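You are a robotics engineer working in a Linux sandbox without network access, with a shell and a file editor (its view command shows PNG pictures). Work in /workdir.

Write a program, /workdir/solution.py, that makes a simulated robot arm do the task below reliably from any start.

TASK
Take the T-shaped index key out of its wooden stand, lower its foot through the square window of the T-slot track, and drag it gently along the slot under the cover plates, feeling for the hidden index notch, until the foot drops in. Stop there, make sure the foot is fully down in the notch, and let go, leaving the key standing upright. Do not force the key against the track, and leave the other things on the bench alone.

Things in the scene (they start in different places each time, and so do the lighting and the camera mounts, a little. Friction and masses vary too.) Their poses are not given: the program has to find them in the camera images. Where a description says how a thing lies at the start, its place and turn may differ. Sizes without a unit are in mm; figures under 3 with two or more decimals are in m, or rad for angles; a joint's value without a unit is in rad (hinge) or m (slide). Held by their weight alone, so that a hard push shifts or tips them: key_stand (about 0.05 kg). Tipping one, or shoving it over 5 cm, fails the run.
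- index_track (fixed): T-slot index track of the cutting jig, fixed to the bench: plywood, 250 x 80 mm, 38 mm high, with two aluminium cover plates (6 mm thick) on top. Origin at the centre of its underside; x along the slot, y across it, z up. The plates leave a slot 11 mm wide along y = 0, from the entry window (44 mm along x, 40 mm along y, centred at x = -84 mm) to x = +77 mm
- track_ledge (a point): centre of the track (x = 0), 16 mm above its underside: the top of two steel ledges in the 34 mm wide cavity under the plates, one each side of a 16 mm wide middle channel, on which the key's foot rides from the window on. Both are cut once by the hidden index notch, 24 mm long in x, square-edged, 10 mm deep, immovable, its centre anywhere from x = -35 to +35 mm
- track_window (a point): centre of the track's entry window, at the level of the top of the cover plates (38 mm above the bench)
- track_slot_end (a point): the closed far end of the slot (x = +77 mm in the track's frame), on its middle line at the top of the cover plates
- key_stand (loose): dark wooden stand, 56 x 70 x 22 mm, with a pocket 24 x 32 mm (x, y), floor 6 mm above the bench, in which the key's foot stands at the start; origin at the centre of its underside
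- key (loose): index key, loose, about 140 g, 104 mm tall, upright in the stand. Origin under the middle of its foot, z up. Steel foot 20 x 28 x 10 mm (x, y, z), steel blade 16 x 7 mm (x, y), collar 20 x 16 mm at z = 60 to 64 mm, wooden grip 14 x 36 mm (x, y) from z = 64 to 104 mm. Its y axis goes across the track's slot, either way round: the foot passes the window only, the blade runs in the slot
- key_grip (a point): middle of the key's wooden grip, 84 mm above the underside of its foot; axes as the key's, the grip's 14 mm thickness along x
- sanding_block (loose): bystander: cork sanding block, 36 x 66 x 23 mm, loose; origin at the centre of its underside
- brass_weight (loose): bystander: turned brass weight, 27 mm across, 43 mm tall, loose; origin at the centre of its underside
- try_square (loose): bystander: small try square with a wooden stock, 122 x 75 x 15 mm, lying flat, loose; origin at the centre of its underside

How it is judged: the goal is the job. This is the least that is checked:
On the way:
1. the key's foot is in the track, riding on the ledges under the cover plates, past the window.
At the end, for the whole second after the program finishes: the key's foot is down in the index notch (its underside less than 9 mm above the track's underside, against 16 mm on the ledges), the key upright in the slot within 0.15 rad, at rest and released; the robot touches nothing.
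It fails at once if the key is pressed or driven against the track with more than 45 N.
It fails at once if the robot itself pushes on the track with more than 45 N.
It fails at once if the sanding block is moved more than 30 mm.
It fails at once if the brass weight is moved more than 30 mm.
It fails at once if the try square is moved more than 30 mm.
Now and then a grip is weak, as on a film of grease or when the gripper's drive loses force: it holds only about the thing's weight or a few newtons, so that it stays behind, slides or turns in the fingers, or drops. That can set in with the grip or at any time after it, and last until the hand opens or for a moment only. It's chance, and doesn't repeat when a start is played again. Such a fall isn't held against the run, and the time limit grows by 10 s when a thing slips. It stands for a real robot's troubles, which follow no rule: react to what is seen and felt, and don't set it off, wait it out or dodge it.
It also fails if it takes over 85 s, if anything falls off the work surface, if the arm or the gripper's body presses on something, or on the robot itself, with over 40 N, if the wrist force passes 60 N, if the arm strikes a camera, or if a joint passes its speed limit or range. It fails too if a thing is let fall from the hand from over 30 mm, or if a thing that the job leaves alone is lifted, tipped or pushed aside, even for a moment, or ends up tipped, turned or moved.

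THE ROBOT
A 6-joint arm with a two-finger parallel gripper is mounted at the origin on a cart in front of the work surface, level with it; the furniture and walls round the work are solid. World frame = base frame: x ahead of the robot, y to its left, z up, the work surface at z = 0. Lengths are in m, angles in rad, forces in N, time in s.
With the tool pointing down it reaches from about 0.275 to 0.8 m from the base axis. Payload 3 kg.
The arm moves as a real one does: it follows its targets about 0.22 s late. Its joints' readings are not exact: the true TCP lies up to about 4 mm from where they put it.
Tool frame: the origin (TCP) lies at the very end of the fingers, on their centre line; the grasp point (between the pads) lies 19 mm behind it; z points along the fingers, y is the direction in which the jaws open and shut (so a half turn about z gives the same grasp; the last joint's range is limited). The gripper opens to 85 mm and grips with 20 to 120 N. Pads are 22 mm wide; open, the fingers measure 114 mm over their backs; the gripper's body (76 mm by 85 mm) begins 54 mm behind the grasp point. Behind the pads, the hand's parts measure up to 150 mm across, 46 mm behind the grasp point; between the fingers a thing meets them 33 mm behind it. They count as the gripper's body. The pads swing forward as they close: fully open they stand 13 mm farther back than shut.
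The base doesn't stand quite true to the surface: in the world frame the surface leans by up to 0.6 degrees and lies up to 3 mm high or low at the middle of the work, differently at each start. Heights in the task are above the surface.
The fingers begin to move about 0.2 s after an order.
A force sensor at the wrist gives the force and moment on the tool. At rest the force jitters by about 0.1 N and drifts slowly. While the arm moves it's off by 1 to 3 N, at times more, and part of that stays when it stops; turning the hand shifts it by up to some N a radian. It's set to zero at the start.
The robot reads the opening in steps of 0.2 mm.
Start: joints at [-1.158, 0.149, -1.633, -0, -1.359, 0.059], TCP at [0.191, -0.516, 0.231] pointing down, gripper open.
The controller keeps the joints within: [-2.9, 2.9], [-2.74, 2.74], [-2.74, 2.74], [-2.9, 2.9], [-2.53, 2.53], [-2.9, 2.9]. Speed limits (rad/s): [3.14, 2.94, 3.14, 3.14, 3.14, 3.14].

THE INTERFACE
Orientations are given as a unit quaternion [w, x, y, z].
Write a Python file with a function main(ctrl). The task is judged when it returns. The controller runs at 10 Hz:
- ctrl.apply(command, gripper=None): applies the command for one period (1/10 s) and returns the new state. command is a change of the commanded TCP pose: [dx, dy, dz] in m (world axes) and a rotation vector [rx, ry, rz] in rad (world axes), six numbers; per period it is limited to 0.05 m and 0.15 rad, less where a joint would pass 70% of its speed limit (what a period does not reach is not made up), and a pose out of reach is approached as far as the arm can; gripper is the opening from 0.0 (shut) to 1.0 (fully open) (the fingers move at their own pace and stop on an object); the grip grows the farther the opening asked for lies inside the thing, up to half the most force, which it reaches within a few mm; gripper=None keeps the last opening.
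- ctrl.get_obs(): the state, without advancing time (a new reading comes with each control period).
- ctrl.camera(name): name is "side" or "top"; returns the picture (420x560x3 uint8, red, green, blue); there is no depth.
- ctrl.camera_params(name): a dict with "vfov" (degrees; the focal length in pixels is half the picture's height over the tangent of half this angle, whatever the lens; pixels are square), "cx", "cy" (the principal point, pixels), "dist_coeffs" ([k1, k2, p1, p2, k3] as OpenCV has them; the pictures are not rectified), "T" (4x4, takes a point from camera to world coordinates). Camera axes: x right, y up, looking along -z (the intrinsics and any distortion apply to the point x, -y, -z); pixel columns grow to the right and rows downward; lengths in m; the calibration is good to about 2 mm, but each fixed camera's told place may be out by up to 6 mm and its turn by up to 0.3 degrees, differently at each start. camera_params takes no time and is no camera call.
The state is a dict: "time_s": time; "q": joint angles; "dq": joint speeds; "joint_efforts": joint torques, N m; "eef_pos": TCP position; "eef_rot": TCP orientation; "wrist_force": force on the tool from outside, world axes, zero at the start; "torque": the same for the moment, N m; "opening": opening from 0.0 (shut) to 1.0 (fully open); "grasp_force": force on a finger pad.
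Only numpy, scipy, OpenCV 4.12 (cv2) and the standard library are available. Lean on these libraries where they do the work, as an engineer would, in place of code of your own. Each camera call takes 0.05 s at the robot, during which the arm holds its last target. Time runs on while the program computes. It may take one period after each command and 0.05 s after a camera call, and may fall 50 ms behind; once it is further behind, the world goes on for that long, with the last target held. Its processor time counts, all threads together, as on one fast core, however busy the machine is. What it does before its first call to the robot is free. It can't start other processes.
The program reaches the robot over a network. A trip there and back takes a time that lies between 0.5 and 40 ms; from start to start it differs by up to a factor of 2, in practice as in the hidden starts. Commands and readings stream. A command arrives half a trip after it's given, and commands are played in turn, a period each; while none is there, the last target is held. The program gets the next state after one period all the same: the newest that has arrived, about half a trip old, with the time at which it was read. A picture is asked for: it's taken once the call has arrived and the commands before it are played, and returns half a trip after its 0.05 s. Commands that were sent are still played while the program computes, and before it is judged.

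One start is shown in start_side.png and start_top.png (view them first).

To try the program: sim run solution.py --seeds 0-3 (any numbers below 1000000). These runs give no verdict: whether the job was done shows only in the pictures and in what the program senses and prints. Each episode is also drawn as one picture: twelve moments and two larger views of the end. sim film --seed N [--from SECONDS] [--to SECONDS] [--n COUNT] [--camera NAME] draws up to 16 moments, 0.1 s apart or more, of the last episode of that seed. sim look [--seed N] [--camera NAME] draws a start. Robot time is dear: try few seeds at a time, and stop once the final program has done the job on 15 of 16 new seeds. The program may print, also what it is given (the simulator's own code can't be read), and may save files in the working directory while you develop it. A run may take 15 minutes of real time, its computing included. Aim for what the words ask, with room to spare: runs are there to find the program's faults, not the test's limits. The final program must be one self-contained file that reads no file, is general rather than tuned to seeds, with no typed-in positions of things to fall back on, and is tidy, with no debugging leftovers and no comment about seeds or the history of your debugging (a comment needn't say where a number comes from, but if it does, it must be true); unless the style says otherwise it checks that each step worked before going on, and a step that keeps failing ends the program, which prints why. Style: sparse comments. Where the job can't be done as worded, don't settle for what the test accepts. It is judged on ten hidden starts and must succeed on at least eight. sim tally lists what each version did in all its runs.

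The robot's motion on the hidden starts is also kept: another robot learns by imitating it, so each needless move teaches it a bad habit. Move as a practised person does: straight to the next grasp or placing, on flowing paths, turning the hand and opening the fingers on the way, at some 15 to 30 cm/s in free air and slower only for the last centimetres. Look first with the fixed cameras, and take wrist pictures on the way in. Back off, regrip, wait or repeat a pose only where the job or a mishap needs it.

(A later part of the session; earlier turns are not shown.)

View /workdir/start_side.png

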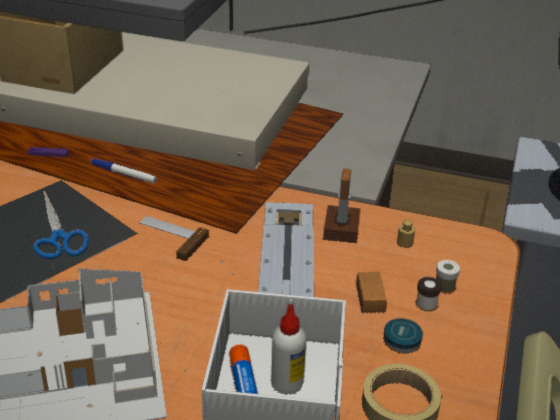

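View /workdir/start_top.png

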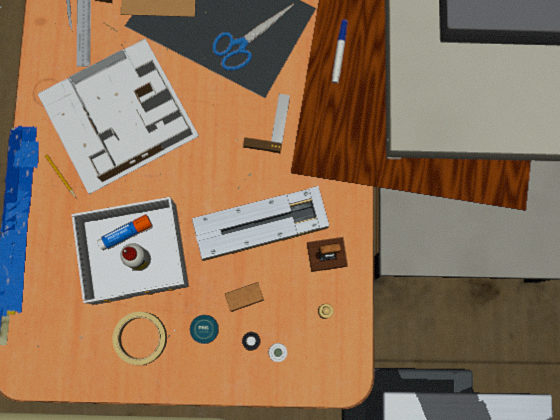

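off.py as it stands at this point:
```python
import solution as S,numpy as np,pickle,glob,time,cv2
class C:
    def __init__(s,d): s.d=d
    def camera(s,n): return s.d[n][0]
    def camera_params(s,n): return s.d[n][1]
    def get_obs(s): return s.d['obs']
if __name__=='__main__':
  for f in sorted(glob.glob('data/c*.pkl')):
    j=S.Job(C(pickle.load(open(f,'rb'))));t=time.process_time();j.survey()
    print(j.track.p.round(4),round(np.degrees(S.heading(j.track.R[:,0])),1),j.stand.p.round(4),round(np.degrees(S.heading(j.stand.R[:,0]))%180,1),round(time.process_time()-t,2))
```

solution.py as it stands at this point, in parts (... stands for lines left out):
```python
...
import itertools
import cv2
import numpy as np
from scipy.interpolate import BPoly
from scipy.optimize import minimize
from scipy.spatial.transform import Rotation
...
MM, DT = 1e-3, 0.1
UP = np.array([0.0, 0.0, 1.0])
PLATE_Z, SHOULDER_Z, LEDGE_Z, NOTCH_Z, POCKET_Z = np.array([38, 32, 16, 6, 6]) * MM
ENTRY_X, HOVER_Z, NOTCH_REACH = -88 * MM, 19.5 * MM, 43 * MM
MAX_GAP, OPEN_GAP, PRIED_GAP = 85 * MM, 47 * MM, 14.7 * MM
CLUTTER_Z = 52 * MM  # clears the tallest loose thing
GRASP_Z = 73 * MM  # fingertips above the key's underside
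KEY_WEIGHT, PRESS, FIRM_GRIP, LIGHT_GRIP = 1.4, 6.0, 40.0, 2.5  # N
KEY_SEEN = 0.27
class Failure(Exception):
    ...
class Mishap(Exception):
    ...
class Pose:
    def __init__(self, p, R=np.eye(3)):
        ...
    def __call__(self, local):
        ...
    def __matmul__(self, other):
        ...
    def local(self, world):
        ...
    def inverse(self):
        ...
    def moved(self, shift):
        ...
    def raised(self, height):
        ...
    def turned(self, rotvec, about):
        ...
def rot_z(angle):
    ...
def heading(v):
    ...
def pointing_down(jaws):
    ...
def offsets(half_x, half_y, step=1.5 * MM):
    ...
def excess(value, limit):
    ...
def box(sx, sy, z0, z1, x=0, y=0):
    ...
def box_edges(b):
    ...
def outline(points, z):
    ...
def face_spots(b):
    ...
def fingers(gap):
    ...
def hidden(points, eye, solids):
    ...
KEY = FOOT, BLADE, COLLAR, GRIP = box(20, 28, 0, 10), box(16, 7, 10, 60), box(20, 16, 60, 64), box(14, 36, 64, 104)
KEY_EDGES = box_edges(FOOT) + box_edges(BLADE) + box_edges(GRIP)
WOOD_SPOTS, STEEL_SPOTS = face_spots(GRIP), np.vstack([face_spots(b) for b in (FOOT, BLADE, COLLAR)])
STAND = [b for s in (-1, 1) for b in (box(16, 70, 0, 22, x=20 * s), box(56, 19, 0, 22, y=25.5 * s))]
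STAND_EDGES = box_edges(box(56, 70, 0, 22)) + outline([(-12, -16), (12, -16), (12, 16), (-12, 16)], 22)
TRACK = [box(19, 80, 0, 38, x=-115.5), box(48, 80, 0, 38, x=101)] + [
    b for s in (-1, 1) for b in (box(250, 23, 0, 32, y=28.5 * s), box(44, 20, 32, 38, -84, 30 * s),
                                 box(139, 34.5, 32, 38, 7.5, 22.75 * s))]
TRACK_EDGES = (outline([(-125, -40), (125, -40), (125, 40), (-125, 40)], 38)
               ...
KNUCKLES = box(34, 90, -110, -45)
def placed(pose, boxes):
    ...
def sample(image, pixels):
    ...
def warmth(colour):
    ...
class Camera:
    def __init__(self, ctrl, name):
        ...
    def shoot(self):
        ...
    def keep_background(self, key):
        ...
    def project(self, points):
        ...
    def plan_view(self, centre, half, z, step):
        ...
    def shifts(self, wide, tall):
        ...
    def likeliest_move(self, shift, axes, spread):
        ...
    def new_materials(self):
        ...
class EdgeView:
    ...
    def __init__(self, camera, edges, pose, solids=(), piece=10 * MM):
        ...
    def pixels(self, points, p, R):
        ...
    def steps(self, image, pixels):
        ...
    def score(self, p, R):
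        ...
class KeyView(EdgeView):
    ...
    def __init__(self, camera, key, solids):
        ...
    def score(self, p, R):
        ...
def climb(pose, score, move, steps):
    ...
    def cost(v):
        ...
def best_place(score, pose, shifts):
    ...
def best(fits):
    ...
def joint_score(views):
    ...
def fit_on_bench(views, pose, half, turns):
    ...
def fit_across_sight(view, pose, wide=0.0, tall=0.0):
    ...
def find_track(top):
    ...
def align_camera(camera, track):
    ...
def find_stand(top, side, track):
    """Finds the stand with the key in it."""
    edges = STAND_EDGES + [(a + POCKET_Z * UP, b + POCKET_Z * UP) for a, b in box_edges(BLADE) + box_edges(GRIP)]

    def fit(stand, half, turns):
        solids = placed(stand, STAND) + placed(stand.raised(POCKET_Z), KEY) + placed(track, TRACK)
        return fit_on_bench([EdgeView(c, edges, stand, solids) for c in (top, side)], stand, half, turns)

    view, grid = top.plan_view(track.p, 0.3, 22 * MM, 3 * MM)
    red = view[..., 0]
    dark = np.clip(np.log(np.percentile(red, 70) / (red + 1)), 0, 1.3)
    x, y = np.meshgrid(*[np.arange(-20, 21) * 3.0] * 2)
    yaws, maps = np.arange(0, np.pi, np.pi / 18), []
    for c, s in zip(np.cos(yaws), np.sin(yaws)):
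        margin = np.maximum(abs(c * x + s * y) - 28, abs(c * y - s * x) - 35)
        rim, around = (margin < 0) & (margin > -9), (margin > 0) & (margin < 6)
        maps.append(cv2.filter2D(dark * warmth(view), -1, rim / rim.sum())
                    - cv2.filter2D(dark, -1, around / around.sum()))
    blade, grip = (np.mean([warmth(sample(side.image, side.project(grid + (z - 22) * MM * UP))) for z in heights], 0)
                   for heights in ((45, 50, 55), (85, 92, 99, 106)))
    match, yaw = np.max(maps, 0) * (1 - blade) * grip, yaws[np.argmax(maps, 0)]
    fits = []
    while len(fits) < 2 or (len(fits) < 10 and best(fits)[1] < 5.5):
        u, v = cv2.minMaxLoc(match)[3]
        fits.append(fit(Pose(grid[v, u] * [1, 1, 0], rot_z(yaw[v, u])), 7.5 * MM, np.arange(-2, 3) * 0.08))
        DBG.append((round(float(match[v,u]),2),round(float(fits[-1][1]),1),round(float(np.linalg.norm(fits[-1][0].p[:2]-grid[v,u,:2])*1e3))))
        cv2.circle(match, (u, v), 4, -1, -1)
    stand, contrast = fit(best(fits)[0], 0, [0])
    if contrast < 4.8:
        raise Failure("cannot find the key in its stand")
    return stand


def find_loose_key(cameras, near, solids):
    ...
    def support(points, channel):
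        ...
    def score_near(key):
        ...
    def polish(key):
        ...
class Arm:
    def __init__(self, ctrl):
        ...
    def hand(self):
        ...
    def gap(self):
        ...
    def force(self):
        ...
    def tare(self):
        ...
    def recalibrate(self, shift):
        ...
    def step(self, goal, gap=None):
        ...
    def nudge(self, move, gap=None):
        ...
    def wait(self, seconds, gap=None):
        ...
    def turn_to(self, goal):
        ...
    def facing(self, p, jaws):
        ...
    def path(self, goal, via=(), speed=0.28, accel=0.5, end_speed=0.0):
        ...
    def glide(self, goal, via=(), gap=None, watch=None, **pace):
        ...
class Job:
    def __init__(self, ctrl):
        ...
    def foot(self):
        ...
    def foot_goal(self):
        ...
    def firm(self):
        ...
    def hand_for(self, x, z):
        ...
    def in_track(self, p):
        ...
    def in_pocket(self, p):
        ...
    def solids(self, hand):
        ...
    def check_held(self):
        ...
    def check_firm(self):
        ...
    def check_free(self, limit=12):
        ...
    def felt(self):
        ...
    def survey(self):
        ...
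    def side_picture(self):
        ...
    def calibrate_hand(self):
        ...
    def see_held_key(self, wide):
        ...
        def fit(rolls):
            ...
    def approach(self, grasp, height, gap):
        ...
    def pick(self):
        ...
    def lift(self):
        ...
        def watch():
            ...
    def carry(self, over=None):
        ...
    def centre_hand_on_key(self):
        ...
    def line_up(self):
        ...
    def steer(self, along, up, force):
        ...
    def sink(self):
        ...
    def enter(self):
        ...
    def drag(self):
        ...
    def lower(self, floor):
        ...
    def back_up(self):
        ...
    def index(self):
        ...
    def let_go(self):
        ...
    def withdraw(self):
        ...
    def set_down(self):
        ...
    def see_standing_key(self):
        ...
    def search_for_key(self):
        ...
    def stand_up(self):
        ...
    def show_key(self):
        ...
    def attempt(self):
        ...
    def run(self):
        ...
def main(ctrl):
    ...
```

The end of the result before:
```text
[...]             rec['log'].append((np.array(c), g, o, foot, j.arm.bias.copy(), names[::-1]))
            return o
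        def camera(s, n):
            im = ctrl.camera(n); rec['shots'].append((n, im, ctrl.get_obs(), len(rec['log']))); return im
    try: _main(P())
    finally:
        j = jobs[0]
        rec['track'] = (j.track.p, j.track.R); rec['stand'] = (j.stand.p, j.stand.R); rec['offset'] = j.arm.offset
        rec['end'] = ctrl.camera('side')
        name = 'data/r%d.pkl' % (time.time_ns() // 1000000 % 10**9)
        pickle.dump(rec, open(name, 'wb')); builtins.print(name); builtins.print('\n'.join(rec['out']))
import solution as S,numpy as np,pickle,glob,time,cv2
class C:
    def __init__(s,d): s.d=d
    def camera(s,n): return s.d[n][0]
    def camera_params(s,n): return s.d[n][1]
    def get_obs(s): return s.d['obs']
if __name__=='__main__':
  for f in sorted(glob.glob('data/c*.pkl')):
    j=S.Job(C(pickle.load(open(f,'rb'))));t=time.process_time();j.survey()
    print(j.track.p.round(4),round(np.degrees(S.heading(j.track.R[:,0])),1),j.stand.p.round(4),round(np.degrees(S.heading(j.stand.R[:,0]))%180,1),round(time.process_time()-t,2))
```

```bash
cd /workdir && sed -i '/DBG.append/d' solution.py && python3 off.py > /tmp/a.txt; sed -i 's|stand, contrast = fit(best(fits)\[0\], 0, \[0\])|stand, contrast = fit(best(fits)[0], 4.5 * MM, np.arange(-2, 3) * 0.08)|' solution.py && python3 off.py > /tmp/b.txt; paste /tmp/a.txt <(sed 's/^\[[^]]*\] *[^ ]* //' /tmp/b.txt); python3 -m pyflakes solution.py 2>&1 | head
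```

```text
[0.4486 0.3951 0.    ] 103.1 [0.4866 0.2326 0.    ] 170.1 0.25	[0.4866 0.2326 0.    ] 170.1 0.27
[0.4616 0.3977 0.    ] 104.0 [0.4274 0.2392 0.    ] 26.7 0.22	[0.4274 0.2392 0.    ] 26.7 0.24
[0.4275 0.3813 0.    ] 75.9 [0.4784 0.2545 0.    ] 168.6 0.23	[0.4784 0.2545 0.    ] 168.6 0.23
[0.4793 0.3458 0.    ] 107.1 [0.4399 0.2212 0.    ] 16.3 0.23	[0.4399 0.2212 0.    ] 16.3 0.24
[0.4555 0.3919 0.    ] 102.5 [0.4075 0.259  0.    ] 22.6 0.22	[0.4075 0.259  0.    ] 22.6 0.23
[0.4729 0.3952 0.    ] 87.4 [0.3964 0.2457 0.    ] 163.9 0.22	[0.3964 0.2457 0.    ] 163.9 0.23
[0.4723 0.3883 0.    ] 95.6 [0.4927 0.2247 0.    ] 21.3 0.21	[0.4927 0.2247 0.    ] 21.3 0.24
[0.475  0.3946 0.    ] 82.4 [0.4974 0.2174 0.    ] 16.9 0.23	[0.4974 0.2174 0.    ] 16.9 0.26
[0.494  0.3963 0.    ] 85.6 [0.495  0.2236 0.    ] 172.2 0.22	[0.495  0.2236 0.    ] 172.2 0.24
[0.4379 0.374  0.    ] 75.6 [0.4937 0.2191 0.    ] 24.9 0.22	[0.4937 0.2191 0.    ] 24.9 0.25
[0.4551 0.3944 0.    ] 97.6 [0.4709 0.2245 0.    ] 165.2 0.22	[0.4709 0.2245 0.    ] 165.2 0.23
[0.499  0.3548 0.    ] 82.0 [0.4148 0.2278 0.    ] 9.8 0.23	[0.4148 0.2278 0.    ] 9.8 0.25
[0.4698 0.3932 0.    ] 88.9 [0.4939 0.2237 0.    ] 156.6 0.23	[0.4939 0.2237 0.    ] 156.6 0.26
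[0.4831 0.3855 0.    ] 90.8 [0.4114 0.2196 0.    ] 26.6 0.22	[0.4114 0.2196 0.    ] 26.6 0.24
[0.4795 0.3498 0.    ] 102.1 [0.4154 0.237  0.    ] 165.8 0.21	[0.4154 0.237  0.    ] 165.8 0.25
[0.494  0.4005 0.    ] 74.9 [0.3793 0.2578 0.    ] 3.2 0.22	[0.3793 0.2578 0.    ] 3.2 0.25
[0.479 0.408 0.   ] 75.0 [0.5102 0.2599 0.    ] 161.0 0.22	[0.5102 0.2599 0.    ] 161.0 0.24
[0.4528 0.3922 0.    ] 107.5 [0.4051 0.2473 0.    ] 179.9 0.22	[0.4051 0.2473 0.    ] 179.9 0.24
[0.4759 0.39   0.    ] 82.4 [0.4259 0.2247 0.    ] 158.2 0.21	[0.4259 0.2247 0.    ] 158.2 0.24
[0.4616 0.3933 0.    ] 87.2 [0.4477 0.2192 0.    ] 171.0 0.21	[0.4477 0.2192 0.    ] 171.0 0.23
[0.5033 0.3951 0.    ] 77.6 [0.4424 0.2149 0.    ] 170.6 0.27	[0.4424 0.2149 0.    ] 170.6 0.3
[0.4555 0.3665 0.    ] 103.6 [0.4009 0.2465 0.    ] 174.1 0.22	[0.4009 0.2465 0.    ] 174.1 0.24
[0.4879 0.3973 0.    ] 85.4 [0.4224 0.2373 0.    ] 157.3 0.22	[0.4224 0.2373 0.    ] 157.3 0.23
[0.4834 0.3901 0.    ] 103.1 [0.4339 0.2443 0.    ] 171.7 0.21	[0.4339 0.2443 0.    ] 171.7 0.23
[0.4448 0.3786 0.    ] 76.4 [0.4939 0.2099 0.    ] 11.7 0.22	[0.4939 0.2099 0.    ] 11.7 0.23
[0.4794 0.3528 0.    ] 106.3 [0.4347 0.2395 0.    ] 25.7 0.21	[0.4347 0.2395 0.    ] 25.7 0.23
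[0.4974 0.4013 0.    ] 75.9 [0.4391 0.2443 0.    ] 172.1 0.22	[0.4391 0.2443 0.    ] 172.1 0.24
[0.4806 0.3624 0.    ] 108.1 [0.3523 0.3073 0.    ] 173.1 0.22	[0.3523 0.3073 0.    ] 173.1 0.23
[0.4923 0.3841 0.    ] 98.6 [0.4179 0.2775 0.    ] 7.2 0.23	[0.4179 0.2775 0.    ] 7.2 0.23
[0.4057 0.3832 0.    ] 104.0 [0.3637 0.2253 0.    ] 6.4 0.22	[0.3637 0.2253 0.    ] 6.4 0.23
[0.4875 0.3836 0.    ] 87.5 [0.4194 0.2215 0.    ] 154.5 0.22	[0.4194 0.2215 0.    ] 154.5 0.23
[0.4797 0.3949 0.    ] 90.2 [0.4186 0.2135 0.    ] 27.5 0.23	[0.4186 0.2135 0.    ] 27.5 0.23
[0.4881 0.3821 0.    ] 76.1 [0.3573 0.2714 0.    ] 12.4 0.23	[0.3573 0.2714 0.    ] 12.4 0.23
[0.4718 0.3874 0.    ] 108.0 [0.4637 0.2146 0.    ] 174.6 0.23	[0.4637 0.2146 0.    ] 174.6 0.23
[0.4943 0.4027 0.    ] 85.3 [0.4846 0.2303 0.    ] 179.4 0.24	[0.4846 0.2303 0.    ] 179.4 0.25
[0.4489 0.37   0.    ] 74.7 [0.4844 0.2282 0.    ] 166.5 0.22	[0.4844 0.2282 0.    ] 166.5 0.23
[0.4646 0.39   0.    ] 101.8 [0.4379 0.2203 0.    ] 5.8 0.23	[0.4379 0.2203 0.    ] 5.8 0.24
[0.4916 0.3478 0.    ] 104.6 [0.4314 0.2572 0.    ] 21.1 0.23	[0.4314 0.2572 0.    ] 21.1 0.23
[0.4789 0.3868 0.    ] 99.6 [0.3903 0.2807 0.    ] 172.7 0.23	[0.3903 0.2807 0.    ] 172.7 0.24
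[0.4665 0.3856 0.    ] 100.6 [0.5061 0.2166 0.    ] 164.2 0.23	[0.5061 0.2166 0.    ] 164.2 0.23
[0.4524 0.3902 0.    ] 99.8 [0.5089 0.2255 0.    ] 17.6 0.23	[0.5089 0.2255 0.    ] 17.6 0.23
[0.4597 0.3872 0.    ] 81.9 [0.4199 0.2272 0.    ] 2.5 0.24	[0.4199 0.2272 0.    ] 2.5 0.24
[0.4681 0.3894 0.    ] 87.5 [0.4143 0.2091 0.    ] 157.8 0.23	[0.4143 0.2091 0.    ] 157.8 0.23
```

```bash
cd /workdir && cat solution.py rec.py > dev.py; sim run dev.py --seeds 23,26 2>&1 | tail -50
```

```text
seed 23: ran (20.12 s, 0.27 s of it while the program computed)
  peaks (forces smoothed over 0.04 s; joint_speed as a share of its limit): {'wrist_N': 7.03, 'joint_speed': 0.41}
  printed:
    data/r220254225.pkl
    3.9 calibrate_hand [ 4.1 -5.7  4. ]
    6.4 see_held_key [-137.9   66.3   33.3] z[ 0. -0.  1.] -> [-140.    65.9   33.5] z[ 0. -0.  1.] False
    8.1 see_held_key [-84.3   1.9  56. ] z[-0.    0.01  1.  ] -> [-87.4  -0.7  56.6] z[-0.    0.01  1.  ] False
    17.4 index [-17.4  -0.5   6.5]
    18.7 see_standing_key [-18.6  -1.6   6. ] z[0. 0. 1.]
    18.7 done: the key stands in the notch
seed 26: ran (19.52 s, 0.24 s of it while the program computed)
  peaks (forces smoothed over 0.04 s; joint_speed as a share of its limit): {'wrist_N': 7.23, 'joint_speed': 0.35}
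  printed:
    data/r220255417.pkl
    3.8 calibrate_hand [-3.3 -5.5  2.6]
    6.3 see_held_key [-170.    13.4   33.1] z[ 0. -0.  1.] -> [-169.3   11.    33.1] z[ 0. -0.  1.] False
    7.9 see_held_key [-88.   -0.8  56.1] z[-0.    0.01  1.  ] -> [-84.   -9.5  55.8] z[-0.    0.01  1.  ] False
    16.8 index [-21.5  -0.3   5.3]
    18.1 see_standing_key [-15.   2.   6.] z[0. 0. 1.]
    18.1 done: the key stands in the notch
seed 23 drawn, picture: /workdir/pics/film_101_23.png
seed 26 drawn, picture: /workdir/pics/film_101_26.png
2 run
```

View /workdir/pics/film_101_26.png

```bash
cd /workdir && cat sh.py pl.py; python3 pl.py 220255417 7 18 3
```

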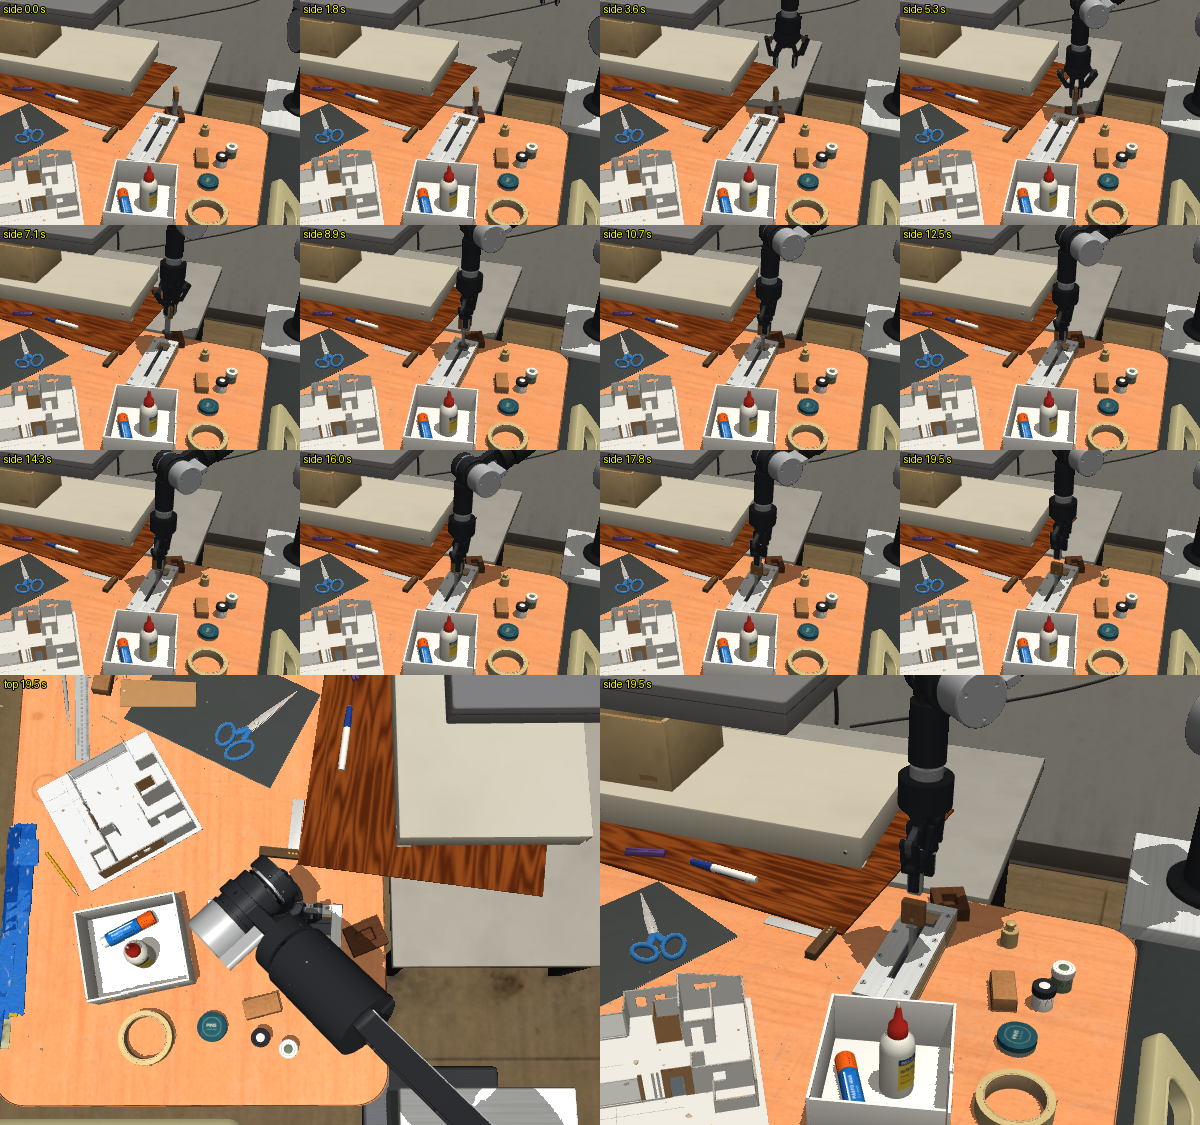

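```text
import pickle,sys,numpy as np,cv2
rows=[]
for a in sys.argv[1:]:
    r=pickle.load(open(f'data/r{a}.pkl','rb'))
    ims=[(s[1],'%.1f'%s[2]['time_s']) for s in r['shots'] if s[0]=='side'][1:]+[(r['end'],'end')]
    ims=[cv2.putText(cv2.resize(i[110:300,225:365,::-1],None,fx=2.3,fy=2.3,interpolation=cv2.INTER_CUBIC),t,(3,20),0,.7,(0,255,0),2) for i,t in ims]
    while len(ims)%6: ims.append(ims[0]*0)
    rows+=[np.hstack(ims[i:i+6]) for i in range(0,len(ims),6)]
cv2.imwrite('pics/z.png',np.vstack(rows))
import pickle,sys,numpy as np
np.set_printoptions(precision=1,suppress=True,linewidth=170,sign=' ')
r=pickle.load(open(f'data/r{sys.argv[1]}.pkl','rb'));R=r['track'][1]
t0,t1=map(float,sys.argv[2:4]);st=int(sys.argv[4]) if len(sys.argv)>4 else 1
for c,g,o,foot,b,n in r['log'][::st]:
    if t0<=o['time_s']<=t1:print('%.2f'%o['time_s'],n[-3:-1][0][:10],'c',c[:3]@R*1e3,'ft',foot*1e3,'F',(o['wrist_force']-b)@R,'M',o['torque']@R*10,round(o['opening']*85,1),round(o['grasp_force']))
7.21 attempt c [ 6.8 -1.1  0. ] ft [-125.8    4.3   58. ] F [ 1.5 -0.7  0.6] M [-0.  -0.  -0.1] 13.2 58
7.51 attempt c [ 2.2 -0.4 -0.5] ft [-101.2    0.4   59. ] F [ 1.  -1.2  0.8] M [ 0.2 -0.1  0.2] 13.2 58
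7.81 attempt c [ 0.  0. -1.] ft [-88.9  -1.4  58.1] F [ 0.6 -1.1  0.3] M [ 0.  -0.1 -0. ] 13.2 58
8.18 line_up c [-0.   1.7 -1.9] ft [-84.8  -8.1  51.9] F [-0.1 -0.7  0.5] M [ 0.1  0.  -0. ] 13.2 58
8.47 line_up c [-0.   1.  -1.1] ft [-82.9  -6.5  47.5] F [ 0.2 -0.   0.4] M [ 0.1  0.1 -0.1] 13.2 58
8.78 steer c [ 0.2 -0.7 -1.1] ft [-84.6  -0.2  39.5] F [-0.4 -0.6 -0.2] M [ 0.1  0.  -0. ] 13.2 58
9.07 steer c [ 0.2  0.3 -1.1] ft [-83.6  -0.2  37.9] F [ 0.2 -0.3  0.1] M [ 0.2  0.1 -0.1] 13.2 58
9.38 steer c [ 0.2 -0.2 -1.1] ft [-82.7  -1.2  36.2] F [-0.6  0.2  0.2] M [ 0.2  0.  -0.1] 13.2 58
9.68 steer c [ 0.2  0.  -1.1] ft [-82.5   0.2  31.1] F [ 0.2 -0.1 -0. ] M [ 0.1  0.2 -0.1] 13.2 58
9.97 steer c [ 0.2  0.1 -1.1] ft [-81.9  -0.4  27.7] F [ 0.1 -0.2 -0.4] M [ 0.2  0.   0. ] 13.2 58
10.28 steer c [ 0.2 -0.2 -1.1] ft [-81.7  -0.   24.2] F [-0.4 -0.1 -0.1] M [ 0.   0.1  0. ] 13.2 58
10.57 steer c [ 0.8  0.1 -0.2] ft [-80.7  -0.1  21. ] F [ 0.4  0.1 -0.1] M [-0.1 -0.1 -0.1] 13.2 58
10.88 steer c [ 1.6 -0.2 -0.2] ft [-80.    0.6  18.6] F [-0.2 -0.1 -0.3] M [ 0.1  0.  -0.1] 13.2 58
11.18 steer c [ 1.6  0.3 -0.3] ft [-77.4   1.4  16.3] F [ 0.5 -0.4 -0.8] M [ 0.1 -0.  -0.1] 13.2 58
11.47 steer c [ 1.6  0.1 -0.3] ft [-70.7  -0.7  17.3] F [-0.4 -0.  -0.5] M [-0.1 -0.1 -0. ] 13.2 58
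11.78 steer c [ 1.6 -0.  -0.2] ft [-65.7  -0.2  16.9] F [-0. -0. -0.] M [ 0.   0.1  0.1] 13.2 58
12.07 steer c [ 1.6  0.  -0.2] ft [-60.8  -0.5  16.3] F [-0.   0.2 -0.2] M [-0.  0. -0.] 13.2 58
12.38 steer c [ 1.6  0.  -0.2] ft [-55.9  -0.5  15.6] F [-0.2  0.1  0.1] M [ 0.3  0.6 -0. ] 13.2 58
12.68 steer c [ 1.6 -0.1 -0. ] ft [-51.2  -0.5  15.3] F [-1.9  0.2  8. ] M [ 0.4  4.2  0. ] 13.2 59
12.97 steer c [ 1.  0.  0.] ft [-46.3  -0.6  15.3] F [-1.7  0.1  8. ] M [ 0.   4.2  0.1] 13.2 59
13.28 steer c [ 1. -0.  0.] ft [-42.6  -0.6  15.3] F [-1.2 -0.1  6.9] M [ 0.1  3.8  0.1] 13.2 59
13.57 steer c [ 1. -0.  0.] ft [-39.6  -0.4  15.2] F [-0.9 -0.2  6.5] M [ 0.3  3.6 -0.1] 13.2 59
13.88 steer c [ 1. -0. -0.] ft [-36.6  -0.4  15.2] F [-1.2 -0.1  6. ] M [ 0.4  3.5  0.1] 13.2 59
14.18 steer c [ 1. -0.  0.] ft [-33.7  -0.4  15.2] F [-1.  -0.1  6.3] M [ 0.8  3.8  0.1] 13.2 59
14.47 steer c [ 1. -0.  0.] ft [-30.7  -0.4  15.2] F [-1.3  0.4  6.2] M [ 0.7  3.8 -0. ] 13.2 59
14.78 steer c [ 1. -0.  0.] ft [-27.7  -0.3  15.1] F [-1.5  0.2  6.2] M [ 0.7  4.   0.1] 13.2 59
15.07 steer c [ 1.   0.1 -0. ] ft [-24.6  -0.5  15. ] F [-0.2 -0.3 -0.3] M [-0.2  0.   0.1] 13.2 58
15.38 lower c [ 0.   0.  -0.6] ft [-22.6   0.4  14.2] F [ 0.3  0.   0. ] M [ 0.1 -0.  -0.2] 13.2 58
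15.68 lower c [ 0.   0.  -0.9] ft [-22.4   0.6  13.4] F [ 0.1  0.3  0.2] M [ 0.1 -0.1 -0.1] 13.2 58
15.97 lower c [ 0.   0.  -0.9] ft [-21.6  -0.2  11.8] F [ 0.1  0.2 -0.1] M [ 0.  -0.1 -0.1] 13.2 58
16.27 lower c [ 0.   0.  -0.4] ft [-20.4  -1.3   9.9] F [-0.6 -0.2  0.5] M [ 0.1  0.8  0.1] 13.2 58
16.57 lower c [ 0.   0.  -0.4] ft [-20.7  -1.    7.1] F [ 0.2  0.3  0.1] M [ 0.2  0.1  0. ] 13.2 58
16.88 let_go c [ 0.  0.  1.] ft [-21.5  -0.3   5.3] F [-0.8  0.2  5.9] M [ 0.7  1.9 -0. ] 13.2 59
17.18 let_go c [ 0.  0.  0.] ft [-21.4  -0.4   5. ] F [-0.  -0.2  1.3] M [-0.   0.  -0.2] 38.8 0
17.48 withdraw c [  0.    0.   12.2] ft [-21.5  -0.2   4.8] F [ 0.5 -0.4  1.1] M [-0.3 -0.3 -0.1] 47.1 0
17.77 withdraw c [ 0.   0.   7.3] ft [-25.3   3.4  19.8] F [-0.5 -0.5  0.3] M [-0.2 -0.1 -0.2] 47.1 0
```

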